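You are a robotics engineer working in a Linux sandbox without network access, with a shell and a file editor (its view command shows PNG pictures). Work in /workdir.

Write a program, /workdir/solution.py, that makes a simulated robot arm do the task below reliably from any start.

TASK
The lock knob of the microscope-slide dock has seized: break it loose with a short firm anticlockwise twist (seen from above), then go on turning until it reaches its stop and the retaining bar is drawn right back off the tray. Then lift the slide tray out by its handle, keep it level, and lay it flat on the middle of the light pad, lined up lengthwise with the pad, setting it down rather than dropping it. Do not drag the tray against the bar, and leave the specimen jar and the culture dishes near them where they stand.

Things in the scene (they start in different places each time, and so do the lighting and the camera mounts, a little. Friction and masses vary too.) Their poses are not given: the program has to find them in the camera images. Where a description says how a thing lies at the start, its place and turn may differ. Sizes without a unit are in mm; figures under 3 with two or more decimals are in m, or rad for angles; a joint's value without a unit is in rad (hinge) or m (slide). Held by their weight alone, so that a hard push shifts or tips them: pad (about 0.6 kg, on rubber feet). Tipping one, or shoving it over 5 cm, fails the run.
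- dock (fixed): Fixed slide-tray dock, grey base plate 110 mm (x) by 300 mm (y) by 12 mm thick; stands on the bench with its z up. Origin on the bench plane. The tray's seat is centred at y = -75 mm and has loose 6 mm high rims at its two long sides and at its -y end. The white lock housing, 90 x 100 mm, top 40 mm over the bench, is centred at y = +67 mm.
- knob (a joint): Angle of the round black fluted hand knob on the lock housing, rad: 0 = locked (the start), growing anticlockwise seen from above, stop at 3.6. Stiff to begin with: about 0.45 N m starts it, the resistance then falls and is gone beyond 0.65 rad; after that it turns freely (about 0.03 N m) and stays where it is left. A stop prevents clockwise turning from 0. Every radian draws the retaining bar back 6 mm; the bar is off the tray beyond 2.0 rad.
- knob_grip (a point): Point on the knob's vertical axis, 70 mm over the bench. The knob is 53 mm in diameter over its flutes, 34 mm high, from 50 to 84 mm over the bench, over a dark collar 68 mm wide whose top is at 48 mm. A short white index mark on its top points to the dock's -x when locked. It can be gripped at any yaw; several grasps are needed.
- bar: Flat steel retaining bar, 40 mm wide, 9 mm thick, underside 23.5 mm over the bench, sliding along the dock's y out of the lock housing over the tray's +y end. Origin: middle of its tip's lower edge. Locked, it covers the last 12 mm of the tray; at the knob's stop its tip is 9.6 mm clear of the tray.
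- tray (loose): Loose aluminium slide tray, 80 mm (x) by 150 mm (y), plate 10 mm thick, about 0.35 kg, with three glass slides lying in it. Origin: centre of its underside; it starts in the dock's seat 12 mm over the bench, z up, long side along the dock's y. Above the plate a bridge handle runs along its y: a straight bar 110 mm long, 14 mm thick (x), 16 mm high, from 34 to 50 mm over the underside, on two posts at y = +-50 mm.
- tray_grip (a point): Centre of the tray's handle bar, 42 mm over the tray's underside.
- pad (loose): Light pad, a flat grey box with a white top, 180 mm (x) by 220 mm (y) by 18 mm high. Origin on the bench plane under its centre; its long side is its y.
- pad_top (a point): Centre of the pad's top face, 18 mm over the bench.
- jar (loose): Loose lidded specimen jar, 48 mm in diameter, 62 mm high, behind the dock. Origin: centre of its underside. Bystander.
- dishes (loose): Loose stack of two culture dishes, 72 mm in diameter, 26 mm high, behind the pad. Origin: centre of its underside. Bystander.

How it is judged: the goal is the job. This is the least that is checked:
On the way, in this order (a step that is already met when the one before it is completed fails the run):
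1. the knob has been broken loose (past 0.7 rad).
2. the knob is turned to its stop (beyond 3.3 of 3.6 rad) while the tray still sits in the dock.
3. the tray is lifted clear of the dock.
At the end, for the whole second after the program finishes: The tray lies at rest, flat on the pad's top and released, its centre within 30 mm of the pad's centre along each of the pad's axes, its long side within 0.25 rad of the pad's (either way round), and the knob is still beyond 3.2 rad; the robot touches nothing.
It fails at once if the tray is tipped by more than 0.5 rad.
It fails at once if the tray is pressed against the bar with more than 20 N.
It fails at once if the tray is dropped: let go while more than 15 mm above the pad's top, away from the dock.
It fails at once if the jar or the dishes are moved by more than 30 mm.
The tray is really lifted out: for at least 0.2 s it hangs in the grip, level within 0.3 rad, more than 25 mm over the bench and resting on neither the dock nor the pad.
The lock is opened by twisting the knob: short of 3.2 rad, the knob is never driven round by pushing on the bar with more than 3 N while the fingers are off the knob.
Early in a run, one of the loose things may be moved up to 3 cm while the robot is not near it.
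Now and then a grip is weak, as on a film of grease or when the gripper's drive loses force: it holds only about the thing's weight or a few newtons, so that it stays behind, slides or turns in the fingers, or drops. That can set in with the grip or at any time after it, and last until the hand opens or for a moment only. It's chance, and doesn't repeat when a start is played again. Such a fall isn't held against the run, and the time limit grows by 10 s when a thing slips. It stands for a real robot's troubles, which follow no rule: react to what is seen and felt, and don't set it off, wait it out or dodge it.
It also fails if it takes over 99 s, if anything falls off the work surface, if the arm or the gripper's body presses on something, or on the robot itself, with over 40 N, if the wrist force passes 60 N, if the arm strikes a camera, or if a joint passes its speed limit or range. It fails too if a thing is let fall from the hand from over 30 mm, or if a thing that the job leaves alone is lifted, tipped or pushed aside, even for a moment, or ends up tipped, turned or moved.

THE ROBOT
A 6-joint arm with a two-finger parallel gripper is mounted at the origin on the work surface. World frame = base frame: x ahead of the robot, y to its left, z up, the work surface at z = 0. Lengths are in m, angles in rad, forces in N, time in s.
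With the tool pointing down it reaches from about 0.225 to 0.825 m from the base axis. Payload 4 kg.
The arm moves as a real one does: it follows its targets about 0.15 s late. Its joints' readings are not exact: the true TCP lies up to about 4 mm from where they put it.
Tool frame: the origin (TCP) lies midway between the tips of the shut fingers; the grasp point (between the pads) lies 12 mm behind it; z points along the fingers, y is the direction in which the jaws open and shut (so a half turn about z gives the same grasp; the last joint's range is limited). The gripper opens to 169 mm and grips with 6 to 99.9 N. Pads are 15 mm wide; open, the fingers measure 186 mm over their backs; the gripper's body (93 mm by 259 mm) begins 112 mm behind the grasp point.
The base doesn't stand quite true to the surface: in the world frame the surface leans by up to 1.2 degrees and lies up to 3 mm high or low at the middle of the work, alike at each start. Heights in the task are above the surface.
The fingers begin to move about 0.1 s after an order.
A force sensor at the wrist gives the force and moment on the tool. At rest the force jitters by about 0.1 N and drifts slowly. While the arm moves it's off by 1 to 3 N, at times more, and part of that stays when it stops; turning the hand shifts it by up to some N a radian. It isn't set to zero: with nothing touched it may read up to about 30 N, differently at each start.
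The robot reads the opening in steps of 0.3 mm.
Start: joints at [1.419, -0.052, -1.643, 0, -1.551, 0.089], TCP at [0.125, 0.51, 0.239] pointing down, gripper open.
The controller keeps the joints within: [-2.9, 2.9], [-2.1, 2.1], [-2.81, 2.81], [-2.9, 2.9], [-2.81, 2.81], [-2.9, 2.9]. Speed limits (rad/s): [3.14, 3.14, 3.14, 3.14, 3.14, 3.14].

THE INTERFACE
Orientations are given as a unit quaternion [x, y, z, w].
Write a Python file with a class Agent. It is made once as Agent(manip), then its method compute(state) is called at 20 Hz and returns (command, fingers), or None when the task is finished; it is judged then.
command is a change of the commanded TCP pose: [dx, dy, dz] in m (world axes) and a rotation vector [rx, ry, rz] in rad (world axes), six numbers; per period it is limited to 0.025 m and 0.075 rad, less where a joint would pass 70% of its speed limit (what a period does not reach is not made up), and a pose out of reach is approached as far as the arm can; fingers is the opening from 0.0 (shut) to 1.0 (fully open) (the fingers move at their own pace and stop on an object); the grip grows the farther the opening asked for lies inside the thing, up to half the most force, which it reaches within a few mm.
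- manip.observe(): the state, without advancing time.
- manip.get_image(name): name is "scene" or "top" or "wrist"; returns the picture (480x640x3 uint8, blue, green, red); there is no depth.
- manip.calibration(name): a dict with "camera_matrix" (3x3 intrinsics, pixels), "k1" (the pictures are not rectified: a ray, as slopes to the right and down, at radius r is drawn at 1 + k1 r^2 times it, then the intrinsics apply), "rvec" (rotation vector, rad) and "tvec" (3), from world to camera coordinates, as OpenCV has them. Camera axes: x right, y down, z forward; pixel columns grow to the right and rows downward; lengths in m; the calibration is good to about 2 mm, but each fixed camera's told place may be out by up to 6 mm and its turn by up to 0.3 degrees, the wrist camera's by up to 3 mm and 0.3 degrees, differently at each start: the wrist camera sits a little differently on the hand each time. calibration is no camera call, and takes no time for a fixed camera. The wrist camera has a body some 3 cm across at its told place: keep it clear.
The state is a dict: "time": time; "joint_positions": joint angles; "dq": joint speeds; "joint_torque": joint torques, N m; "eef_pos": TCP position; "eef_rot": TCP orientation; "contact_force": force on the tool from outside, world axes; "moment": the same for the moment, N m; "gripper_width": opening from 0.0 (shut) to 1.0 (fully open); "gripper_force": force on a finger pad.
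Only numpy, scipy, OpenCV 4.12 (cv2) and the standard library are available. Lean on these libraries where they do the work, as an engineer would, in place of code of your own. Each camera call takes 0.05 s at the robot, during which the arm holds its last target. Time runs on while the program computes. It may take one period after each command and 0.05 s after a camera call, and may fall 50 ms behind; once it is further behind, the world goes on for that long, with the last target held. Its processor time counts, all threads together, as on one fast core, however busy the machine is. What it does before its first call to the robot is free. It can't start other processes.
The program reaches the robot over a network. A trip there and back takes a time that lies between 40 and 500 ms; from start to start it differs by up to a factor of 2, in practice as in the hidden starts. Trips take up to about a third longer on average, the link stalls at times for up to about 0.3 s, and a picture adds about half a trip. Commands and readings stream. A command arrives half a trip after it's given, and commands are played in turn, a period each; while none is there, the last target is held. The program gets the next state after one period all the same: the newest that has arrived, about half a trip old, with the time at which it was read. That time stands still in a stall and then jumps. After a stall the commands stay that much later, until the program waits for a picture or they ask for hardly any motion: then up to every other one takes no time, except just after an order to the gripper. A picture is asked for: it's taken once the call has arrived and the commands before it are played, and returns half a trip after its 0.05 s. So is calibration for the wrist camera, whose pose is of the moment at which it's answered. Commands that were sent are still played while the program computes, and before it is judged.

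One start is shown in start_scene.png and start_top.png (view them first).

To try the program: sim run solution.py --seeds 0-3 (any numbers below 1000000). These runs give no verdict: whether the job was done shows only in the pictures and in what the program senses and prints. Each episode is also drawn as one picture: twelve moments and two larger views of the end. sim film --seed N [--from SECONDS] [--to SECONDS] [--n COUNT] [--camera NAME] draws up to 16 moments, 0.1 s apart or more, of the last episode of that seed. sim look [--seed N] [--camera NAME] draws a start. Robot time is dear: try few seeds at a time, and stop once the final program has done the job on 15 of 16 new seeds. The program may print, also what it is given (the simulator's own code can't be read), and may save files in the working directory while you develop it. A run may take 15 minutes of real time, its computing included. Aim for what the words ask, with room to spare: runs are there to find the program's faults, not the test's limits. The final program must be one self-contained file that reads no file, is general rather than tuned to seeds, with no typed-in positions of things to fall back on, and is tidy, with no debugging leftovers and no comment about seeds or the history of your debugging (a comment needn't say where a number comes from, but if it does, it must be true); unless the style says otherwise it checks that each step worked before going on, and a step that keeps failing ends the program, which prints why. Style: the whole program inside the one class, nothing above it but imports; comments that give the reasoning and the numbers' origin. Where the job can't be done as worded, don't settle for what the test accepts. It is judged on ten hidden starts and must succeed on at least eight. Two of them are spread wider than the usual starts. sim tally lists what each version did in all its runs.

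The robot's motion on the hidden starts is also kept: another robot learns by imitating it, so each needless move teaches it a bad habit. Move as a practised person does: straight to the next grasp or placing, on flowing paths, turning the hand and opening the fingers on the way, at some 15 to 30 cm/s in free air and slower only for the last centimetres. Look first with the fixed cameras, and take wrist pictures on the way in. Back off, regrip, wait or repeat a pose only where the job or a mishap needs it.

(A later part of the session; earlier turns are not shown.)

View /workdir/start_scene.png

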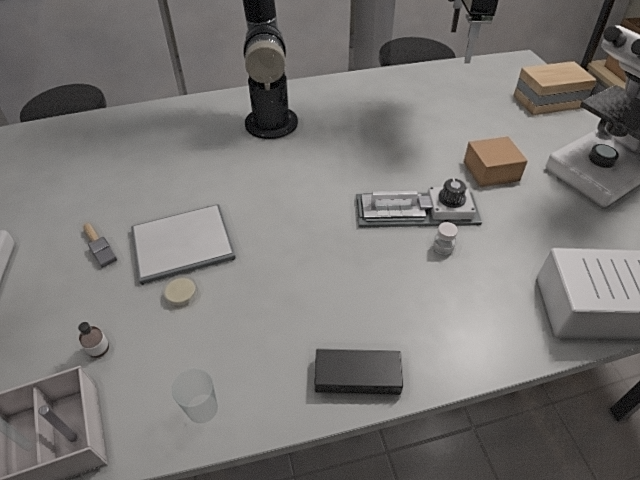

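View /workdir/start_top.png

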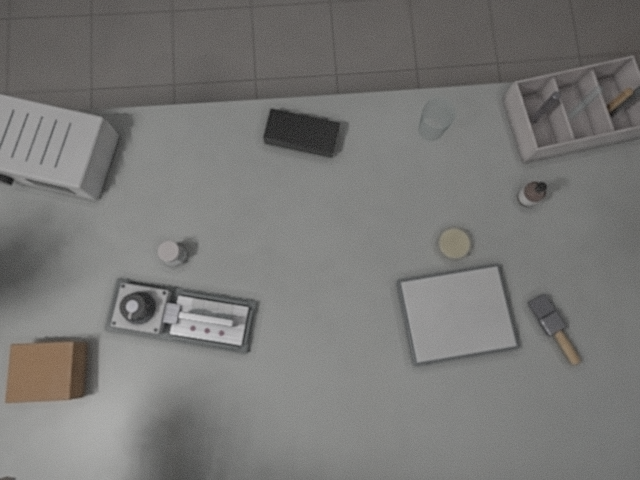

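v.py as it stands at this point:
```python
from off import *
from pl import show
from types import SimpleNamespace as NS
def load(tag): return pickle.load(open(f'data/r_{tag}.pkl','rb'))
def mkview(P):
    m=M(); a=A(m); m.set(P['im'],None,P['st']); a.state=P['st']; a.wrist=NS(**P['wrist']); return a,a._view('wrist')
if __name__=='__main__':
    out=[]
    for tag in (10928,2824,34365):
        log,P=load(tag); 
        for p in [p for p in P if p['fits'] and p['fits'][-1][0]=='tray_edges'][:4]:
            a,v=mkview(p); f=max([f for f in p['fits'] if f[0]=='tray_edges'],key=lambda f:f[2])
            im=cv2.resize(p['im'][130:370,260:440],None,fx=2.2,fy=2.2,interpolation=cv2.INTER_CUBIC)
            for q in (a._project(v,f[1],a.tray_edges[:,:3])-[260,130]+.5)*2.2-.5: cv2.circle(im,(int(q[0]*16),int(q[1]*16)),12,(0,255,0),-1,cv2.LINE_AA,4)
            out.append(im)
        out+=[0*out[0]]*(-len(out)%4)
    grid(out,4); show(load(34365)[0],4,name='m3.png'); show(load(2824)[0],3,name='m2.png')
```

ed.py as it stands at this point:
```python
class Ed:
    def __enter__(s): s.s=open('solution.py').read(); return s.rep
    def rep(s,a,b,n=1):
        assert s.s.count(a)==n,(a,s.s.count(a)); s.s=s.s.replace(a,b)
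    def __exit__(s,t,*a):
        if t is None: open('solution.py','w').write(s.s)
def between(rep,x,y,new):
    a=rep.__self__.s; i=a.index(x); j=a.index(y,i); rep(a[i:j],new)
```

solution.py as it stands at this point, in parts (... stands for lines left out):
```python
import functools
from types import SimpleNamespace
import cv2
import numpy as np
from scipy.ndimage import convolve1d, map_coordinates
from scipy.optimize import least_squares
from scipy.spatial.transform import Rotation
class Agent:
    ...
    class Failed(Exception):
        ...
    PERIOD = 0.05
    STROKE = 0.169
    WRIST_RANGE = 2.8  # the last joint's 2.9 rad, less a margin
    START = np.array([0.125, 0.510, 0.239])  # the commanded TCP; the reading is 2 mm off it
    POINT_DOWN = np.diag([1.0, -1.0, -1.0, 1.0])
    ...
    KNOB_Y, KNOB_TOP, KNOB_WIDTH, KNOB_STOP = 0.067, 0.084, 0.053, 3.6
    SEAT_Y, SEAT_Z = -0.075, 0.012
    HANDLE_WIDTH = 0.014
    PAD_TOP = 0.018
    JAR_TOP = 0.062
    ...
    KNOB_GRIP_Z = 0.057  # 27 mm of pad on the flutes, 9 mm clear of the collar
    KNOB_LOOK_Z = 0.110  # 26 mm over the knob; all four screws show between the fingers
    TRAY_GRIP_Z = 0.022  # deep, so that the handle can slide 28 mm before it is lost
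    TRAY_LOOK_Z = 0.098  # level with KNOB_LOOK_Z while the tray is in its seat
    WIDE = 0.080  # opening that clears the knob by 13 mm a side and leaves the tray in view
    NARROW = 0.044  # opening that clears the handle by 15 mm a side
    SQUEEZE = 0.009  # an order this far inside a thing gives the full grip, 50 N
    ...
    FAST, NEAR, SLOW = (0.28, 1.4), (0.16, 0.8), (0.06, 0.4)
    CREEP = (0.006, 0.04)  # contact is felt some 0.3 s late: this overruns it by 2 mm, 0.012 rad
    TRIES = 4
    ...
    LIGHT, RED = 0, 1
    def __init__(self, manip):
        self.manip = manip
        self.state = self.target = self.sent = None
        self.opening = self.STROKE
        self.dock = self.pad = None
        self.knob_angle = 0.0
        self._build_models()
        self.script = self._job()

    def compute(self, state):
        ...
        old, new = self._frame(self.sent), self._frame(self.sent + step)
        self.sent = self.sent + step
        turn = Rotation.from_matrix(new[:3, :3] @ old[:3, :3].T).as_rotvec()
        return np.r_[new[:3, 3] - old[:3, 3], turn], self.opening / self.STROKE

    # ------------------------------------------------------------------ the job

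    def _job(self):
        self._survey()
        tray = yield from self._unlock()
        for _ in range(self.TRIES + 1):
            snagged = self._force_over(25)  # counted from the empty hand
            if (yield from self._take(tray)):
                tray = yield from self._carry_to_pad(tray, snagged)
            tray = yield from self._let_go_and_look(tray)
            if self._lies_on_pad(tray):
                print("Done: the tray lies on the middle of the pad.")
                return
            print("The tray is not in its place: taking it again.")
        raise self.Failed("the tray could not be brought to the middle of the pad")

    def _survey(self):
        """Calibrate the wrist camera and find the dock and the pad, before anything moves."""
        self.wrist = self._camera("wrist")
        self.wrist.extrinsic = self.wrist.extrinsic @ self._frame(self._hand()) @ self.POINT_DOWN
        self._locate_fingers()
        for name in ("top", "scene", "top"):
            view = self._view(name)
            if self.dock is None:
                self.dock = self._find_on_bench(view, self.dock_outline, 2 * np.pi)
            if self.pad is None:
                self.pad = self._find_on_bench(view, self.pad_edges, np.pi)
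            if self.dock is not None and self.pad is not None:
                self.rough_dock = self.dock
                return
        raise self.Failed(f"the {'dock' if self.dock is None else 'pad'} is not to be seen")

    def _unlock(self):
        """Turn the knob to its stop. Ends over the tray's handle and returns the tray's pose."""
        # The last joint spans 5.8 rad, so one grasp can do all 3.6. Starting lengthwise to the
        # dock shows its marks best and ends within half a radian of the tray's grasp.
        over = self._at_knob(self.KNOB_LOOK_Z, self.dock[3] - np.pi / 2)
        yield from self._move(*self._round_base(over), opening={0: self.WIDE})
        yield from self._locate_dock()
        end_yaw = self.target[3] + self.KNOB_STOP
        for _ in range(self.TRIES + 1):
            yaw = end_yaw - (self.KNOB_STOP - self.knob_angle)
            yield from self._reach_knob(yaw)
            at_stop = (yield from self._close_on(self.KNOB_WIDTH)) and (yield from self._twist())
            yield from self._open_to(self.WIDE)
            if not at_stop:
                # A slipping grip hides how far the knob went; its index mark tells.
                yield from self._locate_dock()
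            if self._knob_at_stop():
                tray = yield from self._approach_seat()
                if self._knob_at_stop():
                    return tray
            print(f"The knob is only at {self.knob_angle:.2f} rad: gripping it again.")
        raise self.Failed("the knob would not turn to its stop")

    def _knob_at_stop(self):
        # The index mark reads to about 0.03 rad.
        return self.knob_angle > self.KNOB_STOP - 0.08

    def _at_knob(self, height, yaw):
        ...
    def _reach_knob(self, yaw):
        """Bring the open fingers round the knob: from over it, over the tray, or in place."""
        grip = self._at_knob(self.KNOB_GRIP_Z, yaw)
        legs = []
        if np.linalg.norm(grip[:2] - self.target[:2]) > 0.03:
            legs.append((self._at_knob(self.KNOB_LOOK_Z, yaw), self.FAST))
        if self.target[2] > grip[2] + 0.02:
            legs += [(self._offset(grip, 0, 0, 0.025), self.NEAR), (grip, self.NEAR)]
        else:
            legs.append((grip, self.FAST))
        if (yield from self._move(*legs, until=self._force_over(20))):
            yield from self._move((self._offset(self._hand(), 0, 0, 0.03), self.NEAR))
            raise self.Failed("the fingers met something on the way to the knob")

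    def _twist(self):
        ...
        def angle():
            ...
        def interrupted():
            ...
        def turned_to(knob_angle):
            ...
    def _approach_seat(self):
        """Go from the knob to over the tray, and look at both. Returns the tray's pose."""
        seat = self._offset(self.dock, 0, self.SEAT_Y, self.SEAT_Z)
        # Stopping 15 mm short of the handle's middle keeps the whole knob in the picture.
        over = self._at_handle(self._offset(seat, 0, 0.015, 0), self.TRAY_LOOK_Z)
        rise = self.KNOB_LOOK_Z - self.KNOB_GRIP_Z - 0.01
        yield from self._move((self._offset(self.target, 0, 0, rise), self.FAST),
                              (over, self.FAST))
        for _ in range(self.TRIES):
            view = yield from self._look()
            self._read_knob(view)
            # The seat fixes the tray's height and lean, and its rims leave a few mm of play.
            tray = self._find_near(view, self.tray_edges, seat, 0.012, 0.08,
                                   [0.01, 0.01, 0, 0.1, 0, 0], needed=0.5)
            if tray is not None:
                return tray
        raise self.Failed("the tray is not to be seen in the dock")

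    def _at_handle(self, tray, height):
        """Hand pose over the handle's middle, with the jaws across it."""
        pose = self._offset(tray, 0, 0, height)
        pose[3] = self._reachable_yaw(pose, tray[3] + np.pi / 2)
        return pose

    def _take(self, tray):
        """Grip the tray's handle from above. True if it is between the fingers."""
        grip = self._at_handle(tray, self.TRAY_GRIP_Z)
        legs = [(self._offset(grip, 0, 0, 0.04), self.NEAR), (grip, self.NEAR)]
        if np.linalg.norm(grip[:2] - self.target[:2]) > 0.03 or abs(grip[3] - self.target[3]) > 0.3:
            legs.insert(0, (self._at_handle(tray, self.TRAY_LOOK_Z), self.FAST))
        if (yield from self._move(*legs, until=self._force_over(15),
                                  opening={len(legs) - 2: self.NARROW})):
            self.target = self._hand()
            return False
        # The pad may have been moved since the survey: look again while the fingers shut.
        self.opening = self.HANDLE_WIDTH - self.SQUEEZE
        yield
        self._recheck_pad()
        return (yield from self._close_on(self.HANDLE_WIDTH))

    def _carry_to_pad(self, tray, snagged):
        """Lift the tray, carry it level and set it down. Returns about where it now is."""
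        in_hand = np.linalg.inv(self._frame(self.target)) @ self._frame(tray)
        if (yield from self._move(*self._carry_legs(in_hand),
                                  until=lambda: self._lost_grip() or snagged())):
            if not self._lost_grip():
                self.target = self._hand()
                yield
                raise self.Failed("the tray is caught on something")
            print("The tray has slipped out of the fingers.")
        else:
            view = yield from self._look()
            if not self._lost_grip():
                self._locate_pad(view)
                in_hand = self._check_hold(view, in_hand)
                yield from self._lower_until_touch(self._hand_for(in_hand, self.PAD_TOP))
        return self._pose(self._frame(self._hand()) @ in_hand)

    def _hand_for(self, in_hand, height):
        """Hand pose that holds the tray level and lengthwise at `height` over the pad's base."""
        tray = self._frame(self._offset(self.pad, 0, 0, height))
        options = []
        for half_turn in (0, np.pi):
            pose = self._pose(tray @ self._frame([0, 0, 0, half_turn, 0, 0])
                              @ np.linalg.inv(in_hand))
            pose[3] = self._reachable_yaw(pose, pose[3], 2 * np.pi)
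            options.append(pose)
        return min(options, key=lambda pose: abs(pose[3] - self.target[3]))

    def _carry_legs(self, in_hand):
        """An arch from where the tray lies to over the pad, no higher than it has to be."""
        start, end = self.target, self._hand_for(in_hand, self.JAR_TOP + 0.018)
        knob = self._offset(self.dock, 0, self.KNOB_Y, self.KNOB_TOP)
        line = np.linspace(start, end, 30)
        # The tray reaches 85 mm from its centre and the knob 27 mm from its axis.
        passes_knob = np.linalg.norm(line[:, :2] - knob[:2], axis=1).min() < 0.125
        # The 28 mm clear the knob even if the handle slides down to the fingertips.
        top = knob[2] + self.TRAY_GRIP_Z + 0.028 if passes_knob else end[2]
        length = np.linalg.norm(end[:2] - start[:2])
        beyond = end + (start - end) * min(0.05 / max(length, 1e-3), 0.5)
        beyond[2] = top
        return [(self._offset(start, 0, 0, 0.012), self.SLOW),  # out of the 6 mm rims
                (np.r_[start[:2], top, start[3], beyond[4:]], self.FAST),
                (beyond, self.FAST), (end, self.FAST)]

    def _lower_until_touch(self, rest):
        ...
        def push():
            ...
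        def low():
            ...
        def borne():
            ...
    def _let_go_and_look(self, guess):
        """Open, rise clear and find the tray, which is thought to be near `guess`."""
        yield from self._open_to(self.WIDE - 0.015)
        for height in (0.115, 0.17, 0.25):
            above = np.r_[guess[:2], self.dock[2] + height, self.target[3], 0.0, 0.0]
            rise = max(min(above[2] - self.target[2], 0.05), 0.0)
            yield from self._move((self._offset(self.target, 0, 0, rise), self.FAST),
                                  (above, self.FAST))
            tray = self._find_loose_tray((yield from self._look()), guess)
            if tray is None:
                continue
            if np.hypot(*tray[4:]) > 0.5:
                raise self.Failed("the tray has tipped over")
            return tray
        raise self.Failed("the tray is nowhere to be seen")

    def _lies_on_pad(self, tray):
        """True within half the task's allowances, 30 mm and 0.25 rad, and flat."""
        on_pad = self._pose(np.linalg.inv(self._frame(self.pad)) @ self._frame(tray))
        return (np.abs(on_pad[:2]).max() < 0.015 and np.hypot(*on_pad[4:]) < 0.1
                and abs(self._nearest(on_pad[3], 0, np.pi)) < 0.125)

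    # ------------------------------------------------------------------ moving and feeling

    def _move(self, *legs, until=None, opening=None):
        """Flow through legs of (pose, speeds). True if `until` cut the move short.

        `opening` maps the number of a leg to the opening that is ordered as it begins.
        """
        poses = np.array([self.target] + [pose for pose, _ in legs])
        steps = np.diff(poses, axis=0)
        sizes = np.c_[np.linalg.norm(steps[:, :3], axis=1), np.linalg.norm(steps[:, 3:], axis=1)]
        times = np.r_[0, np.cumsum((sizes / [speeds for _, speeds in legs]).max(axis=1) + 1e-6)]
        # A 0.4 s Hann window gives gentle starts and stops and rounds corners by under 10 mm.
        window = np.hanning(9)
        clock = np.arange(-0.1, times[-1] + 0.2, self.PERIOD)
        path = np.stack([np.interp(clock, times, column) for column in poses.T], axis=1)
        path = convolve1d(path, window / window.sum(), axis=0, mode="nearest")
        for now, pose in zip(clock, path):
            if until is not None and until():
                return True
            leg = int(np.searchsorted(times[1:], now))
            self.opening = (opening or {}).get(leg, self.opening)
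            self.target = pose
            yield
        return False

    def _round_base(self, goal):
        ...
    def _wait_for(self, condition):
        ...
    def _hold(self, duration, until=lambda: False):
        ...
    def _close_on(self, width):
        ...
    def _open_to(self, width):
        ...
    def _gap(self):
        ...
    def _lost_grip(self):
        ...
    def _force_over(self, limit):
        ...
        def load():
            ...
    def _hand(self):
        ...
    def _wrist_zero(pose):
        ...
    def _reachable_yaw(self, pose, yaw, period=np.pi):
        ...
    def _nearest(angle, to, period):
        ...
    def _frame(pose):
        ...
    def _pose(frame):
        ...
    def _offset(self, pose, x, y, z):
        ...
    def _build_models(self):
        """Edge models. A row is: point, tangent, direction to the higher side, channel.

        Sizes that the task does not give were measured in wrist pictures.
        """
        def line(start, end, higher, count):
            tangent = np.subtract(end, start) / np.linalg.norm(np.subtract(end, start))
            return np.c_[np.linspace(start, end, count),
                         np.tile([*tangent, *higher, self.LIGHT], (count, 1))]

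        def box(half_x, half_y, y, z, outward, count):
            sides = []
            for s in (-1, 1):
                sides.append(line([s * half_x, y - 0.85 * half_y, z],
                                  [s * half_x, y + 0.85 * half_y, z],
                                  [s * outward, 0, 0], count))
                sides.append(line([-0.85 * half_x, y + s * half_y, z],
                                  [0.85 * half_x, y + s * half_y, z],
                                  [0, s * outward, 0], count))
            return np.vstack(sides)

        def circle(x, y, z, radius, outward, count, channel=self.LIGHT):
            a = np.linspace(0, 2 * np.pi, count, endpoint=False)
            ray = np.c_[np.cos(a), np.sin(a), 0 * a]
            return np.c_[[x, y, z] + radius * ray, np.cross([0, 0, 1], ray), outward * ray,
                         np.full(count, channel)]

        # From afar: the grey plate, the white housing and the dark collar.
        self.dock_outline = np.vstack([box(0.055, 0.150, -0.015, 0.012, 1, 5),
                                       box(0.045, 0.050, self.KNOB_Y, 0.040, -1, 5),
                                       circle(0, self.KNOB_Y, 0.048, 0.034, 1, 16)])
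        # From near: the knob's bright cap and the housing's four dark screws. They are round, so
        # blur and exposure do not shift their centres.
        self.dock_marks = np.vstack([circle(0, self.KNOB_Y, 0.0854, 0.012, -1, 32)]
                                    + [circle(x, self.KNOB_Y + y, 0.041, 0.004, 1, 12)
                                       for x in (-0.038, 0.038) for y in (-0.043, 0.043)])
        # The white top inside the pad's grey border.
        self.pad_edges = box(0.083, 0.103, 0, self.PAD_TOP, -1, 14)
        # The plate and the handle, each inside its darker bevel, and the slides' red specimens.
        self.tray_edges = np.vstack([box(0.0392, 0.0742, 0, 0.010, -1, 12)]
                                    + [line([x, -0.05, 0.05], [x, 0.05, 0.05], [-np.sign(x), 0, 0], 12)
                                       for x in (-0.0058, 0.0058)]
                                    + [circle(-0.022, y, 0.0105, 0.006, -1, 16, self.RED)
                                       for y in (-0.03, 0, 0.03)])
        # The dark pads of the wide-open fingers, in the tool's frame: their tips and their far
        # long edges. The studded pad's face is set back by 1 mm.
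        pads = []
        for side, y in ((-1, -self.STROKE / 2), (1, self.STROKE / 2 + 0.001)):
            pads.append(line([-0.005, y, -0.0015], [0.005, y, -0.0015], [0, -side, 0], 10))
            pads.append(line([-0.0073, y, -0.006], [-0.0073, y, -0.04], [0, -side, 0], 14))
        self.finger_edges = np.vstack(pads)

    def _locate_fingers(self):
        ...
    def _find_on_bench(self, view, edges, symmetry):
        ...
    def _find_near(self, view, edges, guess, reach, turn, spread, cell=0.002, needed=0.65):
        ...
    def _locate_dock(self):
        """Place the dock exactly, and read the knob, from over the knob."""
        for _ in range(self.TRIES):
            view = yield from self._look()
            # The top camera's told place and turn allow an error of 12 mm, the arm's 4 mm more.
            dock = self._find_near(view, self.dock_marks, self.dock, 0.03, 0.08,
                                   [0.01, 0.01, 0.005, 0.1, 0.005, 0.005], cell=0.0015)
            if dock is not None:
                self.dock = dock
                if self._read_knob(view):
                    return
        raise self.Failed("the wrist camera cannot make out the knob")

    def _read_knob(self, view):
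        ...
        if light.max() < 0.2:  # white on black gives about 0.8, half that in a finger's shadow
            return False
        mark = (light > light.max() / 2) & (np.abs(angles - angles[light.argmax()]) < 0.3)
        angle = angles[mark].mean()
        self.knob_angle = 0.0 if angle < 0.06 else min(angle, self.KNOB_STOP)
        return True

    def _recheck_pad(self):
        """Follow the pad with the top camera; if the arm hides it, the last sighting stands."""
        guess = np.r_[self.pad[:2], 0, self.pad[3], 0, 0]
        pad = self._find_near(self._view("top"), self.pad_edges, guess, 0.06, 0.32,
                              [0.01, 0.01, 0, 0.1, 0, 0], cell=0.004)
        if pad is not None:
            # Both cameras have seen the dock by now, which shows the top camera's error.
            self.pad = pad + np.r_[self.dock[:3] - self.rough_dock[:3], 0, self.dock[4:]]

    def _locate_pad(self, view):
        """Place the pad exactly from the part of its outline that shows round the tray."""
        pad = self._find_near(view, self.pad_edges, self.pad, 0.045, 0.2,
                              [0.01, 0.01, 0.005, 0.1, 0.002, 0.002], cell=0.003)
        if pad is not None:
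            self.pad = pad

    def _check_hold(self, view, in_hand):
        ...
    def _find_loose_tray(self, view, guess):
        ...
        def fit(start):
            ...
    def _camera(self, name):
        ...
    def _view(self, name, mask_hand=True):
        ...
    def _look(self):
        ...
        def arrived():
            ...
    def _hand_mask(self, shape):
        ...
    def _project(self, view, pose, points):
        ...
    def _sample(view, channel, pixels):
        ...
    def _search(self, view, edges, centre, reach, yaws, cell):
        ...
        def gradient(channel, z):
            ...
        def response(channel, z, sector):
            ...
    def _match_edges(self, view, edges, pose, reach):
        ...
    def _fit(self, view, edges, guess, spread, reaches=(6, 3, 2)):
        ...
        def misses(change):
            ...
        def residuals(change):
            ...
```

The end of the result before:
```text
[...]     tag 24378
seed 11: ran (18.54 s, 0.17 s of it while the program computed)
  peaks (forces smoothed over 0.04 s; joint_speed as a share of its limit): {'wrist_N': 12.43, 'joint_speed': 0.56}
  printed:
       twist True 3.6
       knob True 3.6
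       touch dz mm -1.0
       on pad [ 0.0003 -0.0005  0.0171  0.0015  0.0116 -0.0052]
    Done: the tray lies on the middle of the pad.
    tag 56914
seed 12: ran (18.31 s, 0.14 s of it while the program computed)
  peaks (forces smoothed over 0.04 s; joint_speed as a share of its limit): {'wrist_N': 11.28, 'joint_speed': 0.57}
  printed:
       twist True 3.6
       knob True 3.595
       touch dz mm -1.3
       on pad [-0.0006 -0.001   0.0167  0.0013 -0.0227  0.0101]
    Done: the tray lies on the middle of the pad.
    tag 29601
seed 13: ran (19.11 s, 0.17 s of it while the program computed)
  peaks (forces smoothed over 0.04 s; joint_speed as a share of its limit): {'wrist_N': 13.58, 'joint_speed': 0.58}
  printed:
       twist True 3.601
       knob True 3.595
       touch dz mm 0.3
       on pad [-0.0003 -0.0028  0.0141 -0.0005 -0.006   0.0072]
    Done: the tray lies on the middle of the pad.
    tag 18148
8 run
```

```bash
cd /workdir; cat > inj.txt <<'E'

_Dbg = Agent
class Agent(_Dbg):
    """Development only: loosens the fingers behind the program's back."""
    phase = None; loose = 0; done = ()
    def _twist(s):
        s.phase = 'twist'; s.y0 = s.target[3]; r = yield from super()._twist(); s.phase = None; return r
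    def _carry_to_pad(s, tray, sn):
        s.phase = 'carry'; s.p0 = s.target.copy(); r = yield from super()._carry_to_pad(tray, sn); s.phase = None; return r
    def _take(s, tray):
        print('   take', tray); return (yield from super()._take(tray))
    def _check_hold(s, v, ih):
        r = super()._check_hold(v, ih); print('   hold', s._pose(np.linalg.inv(ih) @ r)); return r
    def compute(s, st):
        r = super().compute(st)
        if r is None: return r
        for i, (ph, cond, n, w) in enumerate(MODES):
            if i == len(s.done) and s.phase == ph and s.loose == 0 and cond(s):
                s.done += (i,); s.loose = n; s.w = w; print('   INJECT', i, round(st['time'], 2)); break
        if s.phase is None: s.loose = 0
        if s.loose:
            s.loose -= 1; return r[0], s.w / .169
        return r
dist = lambda s: np.linalg.norm(s.target[:2] - s.p0[:2])
topad = lambda s: np.linalg.norm(s.target[:2] - s.pad[:2])
E
mk(){ (cat solution.py wrap.txt inj.txt; echo "MODES=$2") > $1.py; }
mk iA "[('twist',lambda s:True,999,.058),('twist',lambda s:s.target[3]-s.y0>1.5,12,.058),('carry',lambda s:True,14,.018),('carry',lambda s:topad(s)<.085,8,.02)]"
mk iB "[('twist',lambda s:s.target[3]-s.y0>3.3,999,.058),('carry',lambda s:dist(s)>.29,8,.02),('carry',lambda s:topad(s)<.06,1,.0165)]"
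sim run iA.py --seeds 6; sim run iB.py --seeds 3
```

```text
seed 6: ran (31.64 s, 0.49 s of it while the program computed)
  peaks (forces smoothed over 0.04 s; joint_speed as a share of its limit): {'wrist_N': 8.85, 'joint_speed': 0.56}
  printed:
       INJECT 0 4.47
       twist False 0.402
    The knob is only at 0.00 rad: gripping it again.
       INJECT 1 8.18
       twist False 3.634
       knob True 2.75
    The knob is only at 2.75 rad: gripping it again.
       twist True 0.863
       knob True 3.595
       take [ 0.4562  0.1612  0.0129 -0.067   0.0092  0.0078]
       INJECT 2 17.31
    The tray has slipped out of the fingers.
    19.62 wrist tray_edges [ 0.4495  0.1023  0.0303 -0.0839 -0.2647  0.3361] 0.27
       on pad [-0.0402  0.2892  0.0093  0.0309  0.0085 -0.0036]
    The tray is not in its place: taking it again.
       take [ 0.4558  0.1623  0.0135 -0.0711  0.0173  0.0033]
       INJECT 3 22.54
    24.41 wrist tray_edges [ 0.4667 -0.1295  0.0812 -0.104   0.01    0.0079] 0.00
       on pad [-0.0287  0.0749  0.0133  0.0015  0.0173  0.0028]
    The tray is not in its place: taking it again.
       take [ 0.4455 -0.0522  0.0157 -0.1005  0.0267  0.0088]
    25.93 top pad_edges [ 0.4683 -0.1282  0.     -0.0999  0.      0.    ] 0.65
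       hold [ 0.  0.  0. -0.  0.  0.]
       touch dz mm -2.1
       on pad [-0.     -0.0005  0.0161  0.0024  0.0163  0.0015]
    Done: the tray lies on the middle of the pad.
    tag 38168
seed 6 drawn, picture: /workdir/pics/film_21_6.png
1 run
seed 3: ran (28.71 s, 0.39 s of it while the program computed)
  peaks (forces smoothed over 0.04 s; joint_speed as a share of its limit): {'wrist_N': 8.36, 'joint_speed': 0.55}
  printed:
       INJECT 0 8.34
       twist False 3.63
       knob True 3.255
    The knob is only at 3.26 rad: gripping it again.
       twist True 0.362
       knob True 3.6
       take [ 0.4673 -0.3398  0.0079  0.0616  0.0077  0.0135]
       INJECT 1 17.97
    The tray has slipped out of the fingers.
    20.35 wrist tray_edges [ 0.4369  0.0766  0.1103 -0.1248  0.0067  0.0109] 0.00
       on pad [ 0.0895 -0.2633  0.0065 -0.0071 -0.0529  0.0051]
    The tray is not in its place: taking it again.
       take [ 0.4552 -0.0187  0.0004 -0.2115 -0.043   0.0292]
       INJECT 2 23.49
    The tray has shifted in the fingers: allowing for it.
       hold [-0.0001 -0.0002 -0.0257  0.0017  0.0325  0.    ]
       touch dz mm -1.5
       on pad [-0.0003 -0.0009  0.0158 -0.0038 -0.006   0.0124]
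    Done: the tray lies on the middle of the pad.
    tag 34365
seed 3 drawn, picture: /workdir/pics/film_22_3.png
1 run
```

View /workdir/pics/film_21_6.png

```bash
cd /workdir; cat > vt.py <<'E'
from v import *
import sys
out=[]
for tag in sys.argv[1:]:
    log,P=load(tag)
    for p in P:
        F=[f for f in p['fits'] if f[0]=='tray_edges']
        if len(F)>8:
            a,v=mkview(p); f=max(F,key=lambda f:f[2]-.2*np.hypot(*f[1][4:])); a.last=(v,a.tray_edges,f[1]); out.append(a.draw(p['im'])); print(tag,[round(f[2],2) for f in F])
grid(out)
E
python3 vt.py 38168 34365
```

View /workdir/m.png

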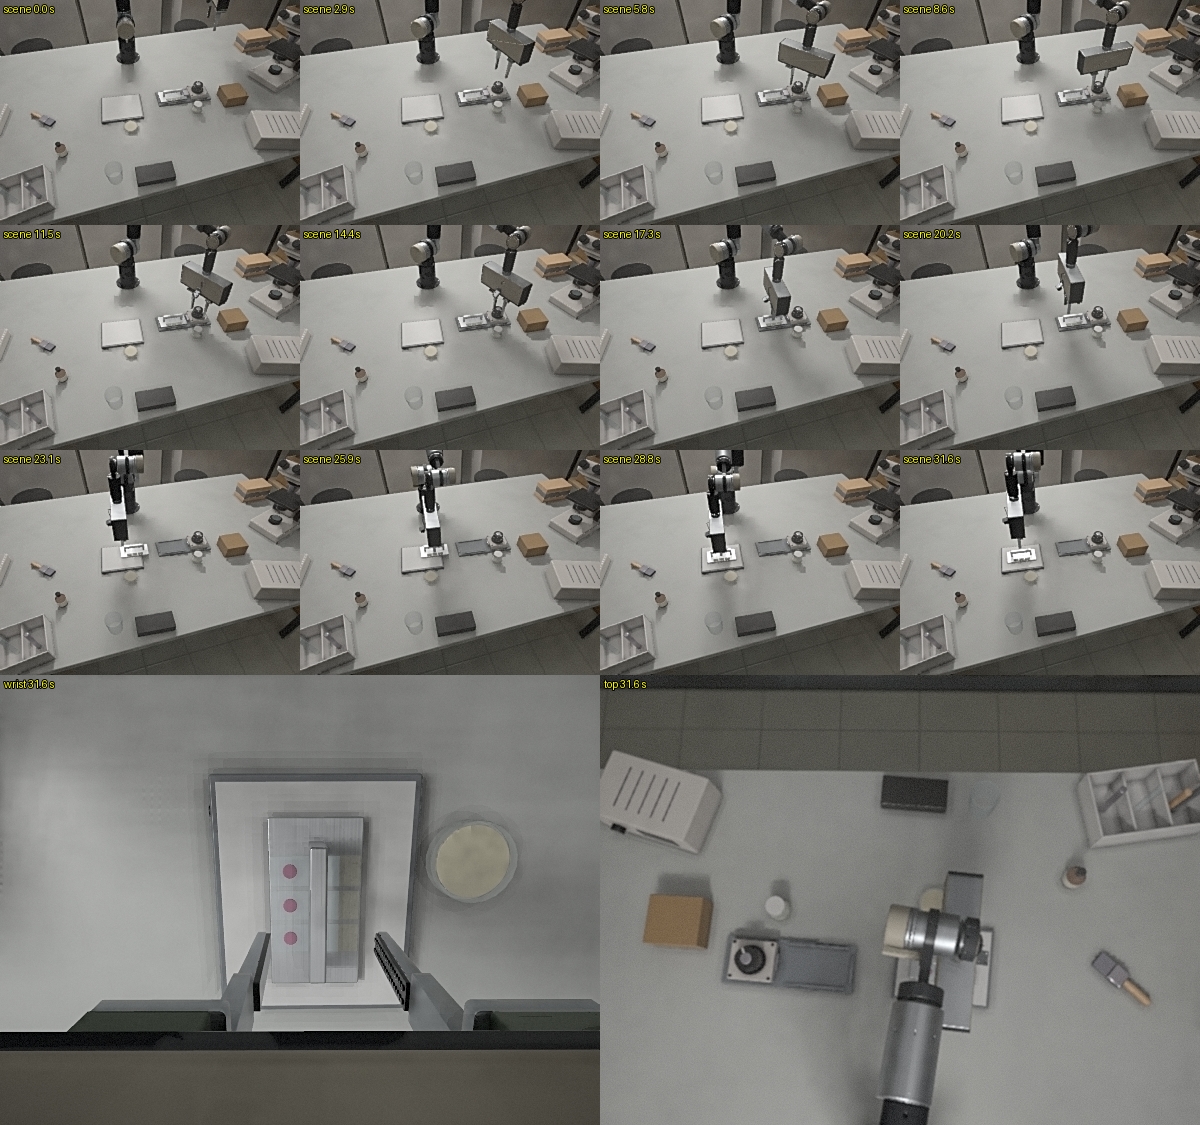

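```text
38168 [np.float64(0.27), np.float64(0.94), np.float64(0.94), np.float64(0.72), np.float64(0.94), np.float64(0.66), np.float64(0.94), np.float64(0.68), np.float64(0.94), np.float64(0.65)]
38168 [0.0, np.float64(0.88), np.float64(0.88), np.float64(0.62), np.float64(0.88), np.float64(0.61), np.float64(0.88), np.float64(0.56), np.float64(0.88), np.float64(0.61)]
34365 [0.0, np.float64(0.71), np.float64(0.71), np.float64(0.45), np.float64(0.71), np.float64(0.59), np.float64(0.59), np.float64(0.46), np.float64(0.71), np.float64(0.56)]
34365 [np.float64(0.81), np.float64(0.81), np.float64(0.5), np.float64(0.81), np.float64(0.81), np.float64(0.78), np.float64(0.81), np.float64(0.81), np.float64(0.81), np.float64(0.81)]
```

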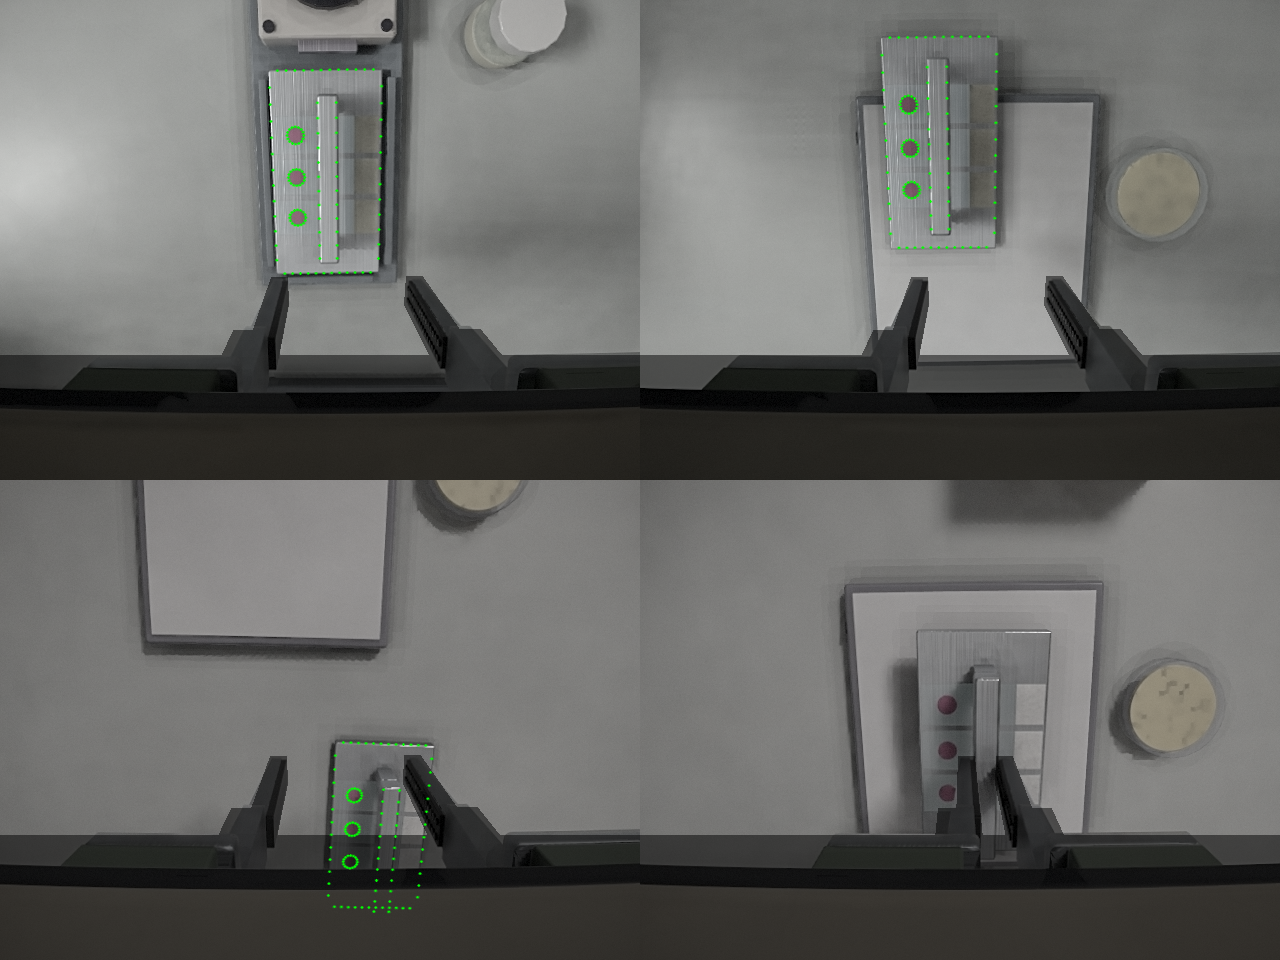

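```bash
cd /workdir; python3 - <<'E'
from ed import *
with Ed() as rep:
    between(rep,"    def _job(self)","    def _survey",'''    def _job(self):
        self._survey()
        tray = yield from self._unlock()
        for attempt in range(self.TRIES + 1):
            snagged = self._force_over(30)  # counted from the empty hand
            if (yield from self._take(tray, recheck_pad=attempt == 0)):
                tray = yield from self._carry_to_pad(tray, snagged)
            tray = yield from self._let_go_and_look(tray)
            if self._lies_on_pad(tray):
                print("Done: the tray lies on the middle of the pad.")
                return
            print("The tray is not in its place: taking it again.")
            tray = yield from self._look_squarely_at(tray)
        raise self.Failed("the tray could not be brought to the middle of the pad")

''')
    rep('''            yield from self._reach_knob(yaw)
            at_stop = (yield from self._close_on(self.KNOB_WIDTH)) and (yield from self._twist())
''','''            at_stop = ((yield from self._reach_knob(yaw))
                       and (yield from self._close_on(self.KNOB_WIDTH))
                       and (yield from self._twist()))
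''')
    rep('''        # The index mark reads to about 0.03 rad.
        return self.knob_angle > self.KNOB_STOP - 0.08''','''        # The index mark reads to about 0.01 rad.
        return self.knob_angle > self.KNOB_STOP - 0.05''')
    rep('''in place."""
        grip = self._at_knob''','''in place.

        False if they met something on the way.
        """
        grip = self._at_knob''')
    rep('''        if (yield from self._move(*legs, until=self._force_over(20))):
            yield from self._move((self._offset(self._hand(), 0, 0, 0.03), self.NEAR))
            raise self.Failed("the fingers met something on the way to the knob")
''','''        blocked = yield from self._move(*legs, until=self._force_over(20))
        if blocked:
            yield from self._move((self._at_knob(self.KNOB_LOOK_Z, self.target[3]), self.FAST))
        return not blocked
''')
    between(rep,"    def _take(self","    def _carry_to_pad",'''    def _take(self, tray, recheck_pad):
        """Come down on the tray's handle and grip it. True if it is between the fingers."""
        grip = self._at_handle(tray, self.TRAY_GRIP_Z)
        # Lined up by 40 mm over the grip, where the fingertips are still 12 mm over the handle.
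        if (yield from self._move((self._offset(grip, 0, 0, 0.04), self.NEAR), (grip, self.NEAR),
                                  until=self._force_over(15), opening=self.NARROW)):
            self.target = self._hand()
            return False
        if recheck_pad:
            # The arm stands still anyway while the fingers shut.
            self.opening = self.HANDLE_WIDTH - self.SQUEEZE
            yield
            self._recheck_pad()
        return (yield from self._close_on(self.HANDLE_WIDTH))

''')
    between(rep,"            tray = self._find_loose_tray((yield","    def _lies_on_pad",'''            view = yield from self._look()
            tray = self._find_loose_tray(view, guess)
            if tray is not None:
                self._locate_pad(view)
                return tray
        raise self.Failed("the tray is nowhere to be seen")

    def _look_squarely_at(self, tray):
        """Go over a tray that was seen from aside, perhaps half hidden, and place it better."""
        if np.hypot(*tray[4:]) > 0.8:
            raise self.Failed("the tray has fallen on its side")
        over = self._at_handle(tray, self.TRAY_LOOK_Z)
        if np.linalg.norm(over[:2] - self.target[:2]) < 0.025 and abs(over[3] - self.target[3]) < 0.3:
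            return tray
        over[2] = max(over[2], self.dock[2] + self.KNOB_LOOK_Z)
        yield from self._move((over, self.FAST))
        better = self._find_loose_tray((yield from self._look()), tray)
        return tray if better is None else better

''')
    rep("opening={0: self.WIDE}","opening=self.WIDE")
    rep('''        """Flow through legs of (pose, speeds). True if `until` cut the move short.

        `opening` maps the number of a leg to the opening that is ordered as it begins.
        """
''','''        """Flow through legs of (pose, speeds). True if `until` cut the move short."""
''')
    rep("def _move(self, *legs, until=None, opening=None):","def _move(self, *legs, until=lambda: False):")
    rep('''        for now, pose in zip(clock, path):
            if until is not None and until():
                return True
            leg = int(np.searchsorted(times[1:], now))
            self.opening = (opening or {}).get(leg, self.opening)
''','''        for pose in path:
            if until():
                return True
''')
    rep("        yield from self._move(*self._round_base(over), opening=self.WIDE)","        self.opening = self.WIDE\n        yield from self._move(*self._round_base(over))")
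    rep("        # Lined up by 40 mm","        self.opening = self.NARROW\n        # Lined up by 40 mm")
    rep("_force_over(15), opening=self.NARROW)","_force_over(15))")
    rep("by under 10 mm","by some 10 mm")
    rep('''        # The 28 mm clear the knob even if the handle slides down to the fingertips.
        top = knob[2] + self.TRAY_GRIP_Z + 0.028 if''','''        # 30 mm clear the knob even if the handle slides down to the fingertips.
        top = knob[2] + self.TRAY_GRIP_Z + 0.03 if''')
    between(rep,"    def _recheck_pad","    def _locate_pad",'''    def _recheck_pad(self):
        """The pad may have been moved since the survey. If the arm hides it, that sighting stands."""
        pad = self._find_near(self._view("top"), self.pad_edges, self.pad, 0.06, 0.32,
                              [0.01, 0.01, 0, 0.1, 0, 0], cell=0.004, needed=0.7)
        # The wrist camera has seen the dock by now, which shows the top camera's error.
        error = np.r_[self.dock[:3] - self.rough_dock[:3], 0, self.dock[4:]]
        self.pad = (self.pad if pad is None else pad) + error

''')
    rep("self.dock = self.pad = None\n","self.wrist = self.dock = self.rough_dock = self.pad = None\n")
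E
sed -i 's/def _take(s, tray):/def _take(s, tray, recheck_pad):/; s/super()._take(tray))/super()._take(tray, recheck_pad))/' inj.txt
cat > scan.py <<'E'
from v import *
import glob,sys
for f in glob.glob('data/r_*.pkl'):
    log,P=pickle.load(open(f,'rb'))
    pads=[x[1] for p in P if p['c']=='top' for x in p['fits'] if x[0]=='pad_edges']
    weak=[round(l['time'],2) for l in log if 1<l['gripper_force']<40]
    print(f,'pad moved mm',np.round(np.linalg.norm(pads[1][:2]-pads[0][:2])*1e3,1),'weak',weak,'min sup',{n:round(min(max(x[2] for x in p['fits'] if x[0]==n) for p in P if any(x[0]==n for x in p['fits'])),2).item() for n in ('dock_outline','dock_marks','pad_edges','tray_edges')})
E
python3 scan.py
mk(){ (cat solution.py wrap.txt inj.txt; echo "MODES=$2") > $1.py; }
mk iA "[('carry',lambda s:dist(s)>.075,3,.02),('carry',lambda s:topad(s)<.155,3,.02)]"
mk iB "[('carry',lambda s:dist(s)>.03,3,.02),('carry',lambda s:topad(s)<.15,3,.02)]"
sim run iA.py --seeds 5; sim run iB.py --seeds 2
```

```text
data/r_2824.pkl pad moved mm 0.1 weak [] min sup {'dock_outline': 0.77, 'dock_marks': 0.97, 'pad_edges': 1.0, 'tray_edges': 0.76}
data/r_56914.pkl pad moved mm 0.1 weak [] min sup {'dock_outline': 0.87, 'dock_marks': 0.97, 'pad_edges': 1.0, 'tray_edges': 0.83}
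data/r_10928.pkl pad moved mm 0.0 weak [5.39] min sup {'dock_outline': 0.93, 'dock_marks': 0.98, 'pad_edges': 1.0, 'tray_edges': 0.74}
data/r_37960.pkl pad moved mm 0.1 weak [] min sup {'dock_outline': 0.87, 'dock_marks': 0.94, 'pad_edges': 1.0, 'tray_edges': 0.73}
data/r_18148.pkl pad moved mm 0.1 weak [] min sup {'dock_outline': 0.84, 'dock_marks': 0.96, 'pad_edges': 0.99, 'tray_edges': 0.84}
data/r_85470.pkl pad moved mm 0.1 weak [5.36] min sup {'dock_outline': 0.84, 'dock_marks': 0.97, 'pad_edges': 0.97, 'tray_edges': 0.77}
data/r_38168.pkl pad moved mm 0.1 weak [] min sup {'dock_outline': 0.92, 'dock_marks': 0.96, 'pad_edges': 0.65, 'tray_edges': 0.83}
data/r_16791.pkl pad moved mm 0.1 weak [] min sup {'dock_outline': 0.88, 'dock_marks': 0.96, 'pad_edges': 0.98, 'tray_edges': 0.77}
data/r_34365.pkl pad moved mm 0.1 weak [5.79, 11.63, 13.39, 18.27, 26.18] min sup {'dock_outline': 0.86, 'dock_marks': 0.96, 'pad_edges': 0.9, 'tray_edges': 0.71}
data/r_29601.pkl pad moved mm 0.1 weak [] min sup {'dock_outline': 0.83, 'dock_marks': 0.98, 'pad_edges': 1.0, 'tray_edges': 0.8}
data/r_24378.pkl pad moved mm 0.1 weak [14.62] min sup {'dock_outline': 0.93, 'dock_marks': 0.95, 'pad_edges': 1.0, 'tray_edges': 0.73}
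data/r_20362.pkl pad moved mm 0.0 weak [] min sup {'dock_outline': 0.9, 'dock_marks': 0.97, 'pad_edges': 1.0, 'tray_edges': 0.79}
data/r_1441.pkl pad moved mm 0.2 weak [8.83] min sup {'dock_outline': 0.85, 'dock_marks': 0.97, 'pad_edges': 1.0, 'tray_edges': 0.85}
seed 5: ran (32.76 s, 0.94 s of it while the program computed)
  peaks (forces smoothed over 0.04 s; joint_speed as a share of its limit): {'wrist_N': 12.02, 'joint_speed': 0.55}
  printed:
       twist True 3.6
       knob True 3.6
       take [ 0.5589 -0.3575  0.0071 -0.1187  0.0091  0.0068]
       INJECT 0 12.59
    The tray has slipped out of the fingers.
    14.30 wrist tray_edges [ 0.554  -0.2362  0.1393 -0.12    0.0288  0.1453] 0.21
    14.30 wrist tray_edges [ 0.5655 -0.239   0.0052 -0.1231  0.1025 -0.02  ] 0.24
    15.43 wrist tray_edges [ 0.5555 -0.2367  0.1512 -0.1196  0.0135  0.1216] 0.20
       on pad [ 0.1324 -0.4695  0.0242 -0.061   0.062   0.089 ]
    The tray is not in its place: taking it again.
       take [ 0.566  -0.3542  0.0179 -0.338   0.1263  0.06  ]
       INJECT 1 19.78
    The tray has slipped out of the fingers.
       on pad [ 0.0408 -0.1472  0.0075 -0.145   0.1398  0.0102]
    The tray is not in its place: taking it again.
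       take [ 0.5623 -0.0173  0.008  -0.4097  0.1563 -0.0277]
    The tray has slipped out of the fingers.
       on pad [ 0.0374 -0.1512  0.0078 -0.1431  0.1481  0.0029]
    The tray is not in its place: taking it again.
       take [ 0.5573 -0.0215  0.0078 -0.408   0.153  -0.029 ]
       hold [ 0.  0.  0. -0. -0. -0.]
       touch dz mm -2.4
       on pad [ 0.      0.0009  0.0156  0.0011 -0.0026  0.0102]
    Done: the tray lies on the middle of the pad.
    tag 16791
seed 5 drawn, picture: /workdir/pics/film_23_5.png
1 run
seed 2: ran (27.32 s, 0.57 s of it while the program computed)
  peaks (forces smoothed over 0.04 s; joint_speed as a share of its limit): {'wrist_N': 16.75, 'joint_speed': 0.56}
  printed:
       twist True 3.6
       knob True 3.6
       take [ 0.5674  0.1762  0.0137 -0.2342  0.0015  0.0118]
       INJECT 0 11.47
    The tray has slipped out of the fingers.
    13.28 wrist tray_edges [ 0.5601  0.0856  0.0679 -0.2391  0.0358  0.1199] 0.14
       on pad [-0.0734  0.367   0.0154  0.0311  0.0029  0.005 ]
    The tray is not in its place: taking it again.
       take [ 0.5666  0.1333  0.0175 -0.2392  0.0089  0.0167]
       INJECT 1 16.79
    The tray has slipped out of the fingers.
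    18.95 wrist tray_edges [ 0.5351 -0.1427  0.017  -0.2424  0.1932  0.3116] 0.23
       on pad [-0.0281  0.1468  0.0063  0.0651 -0.1395  0.001 ]
    The tray is not in its place: taking it again.
       take [ 0.5513 -0.0932  0.0081 -0.2017 -0.1446  0.0596]
       hold [ 0.  0.  0. -0.  0.  0.]
       touch dz mm -2.2
       on pad [ 0.0005  0.0002  0.015   0.0034 -0.0062  0.0022]
    Done: the tray lies on the middle of the pad.
    tag 2824
seed 2 drawn, picture: /workdir/pics/film_24_2.png
1 run
```

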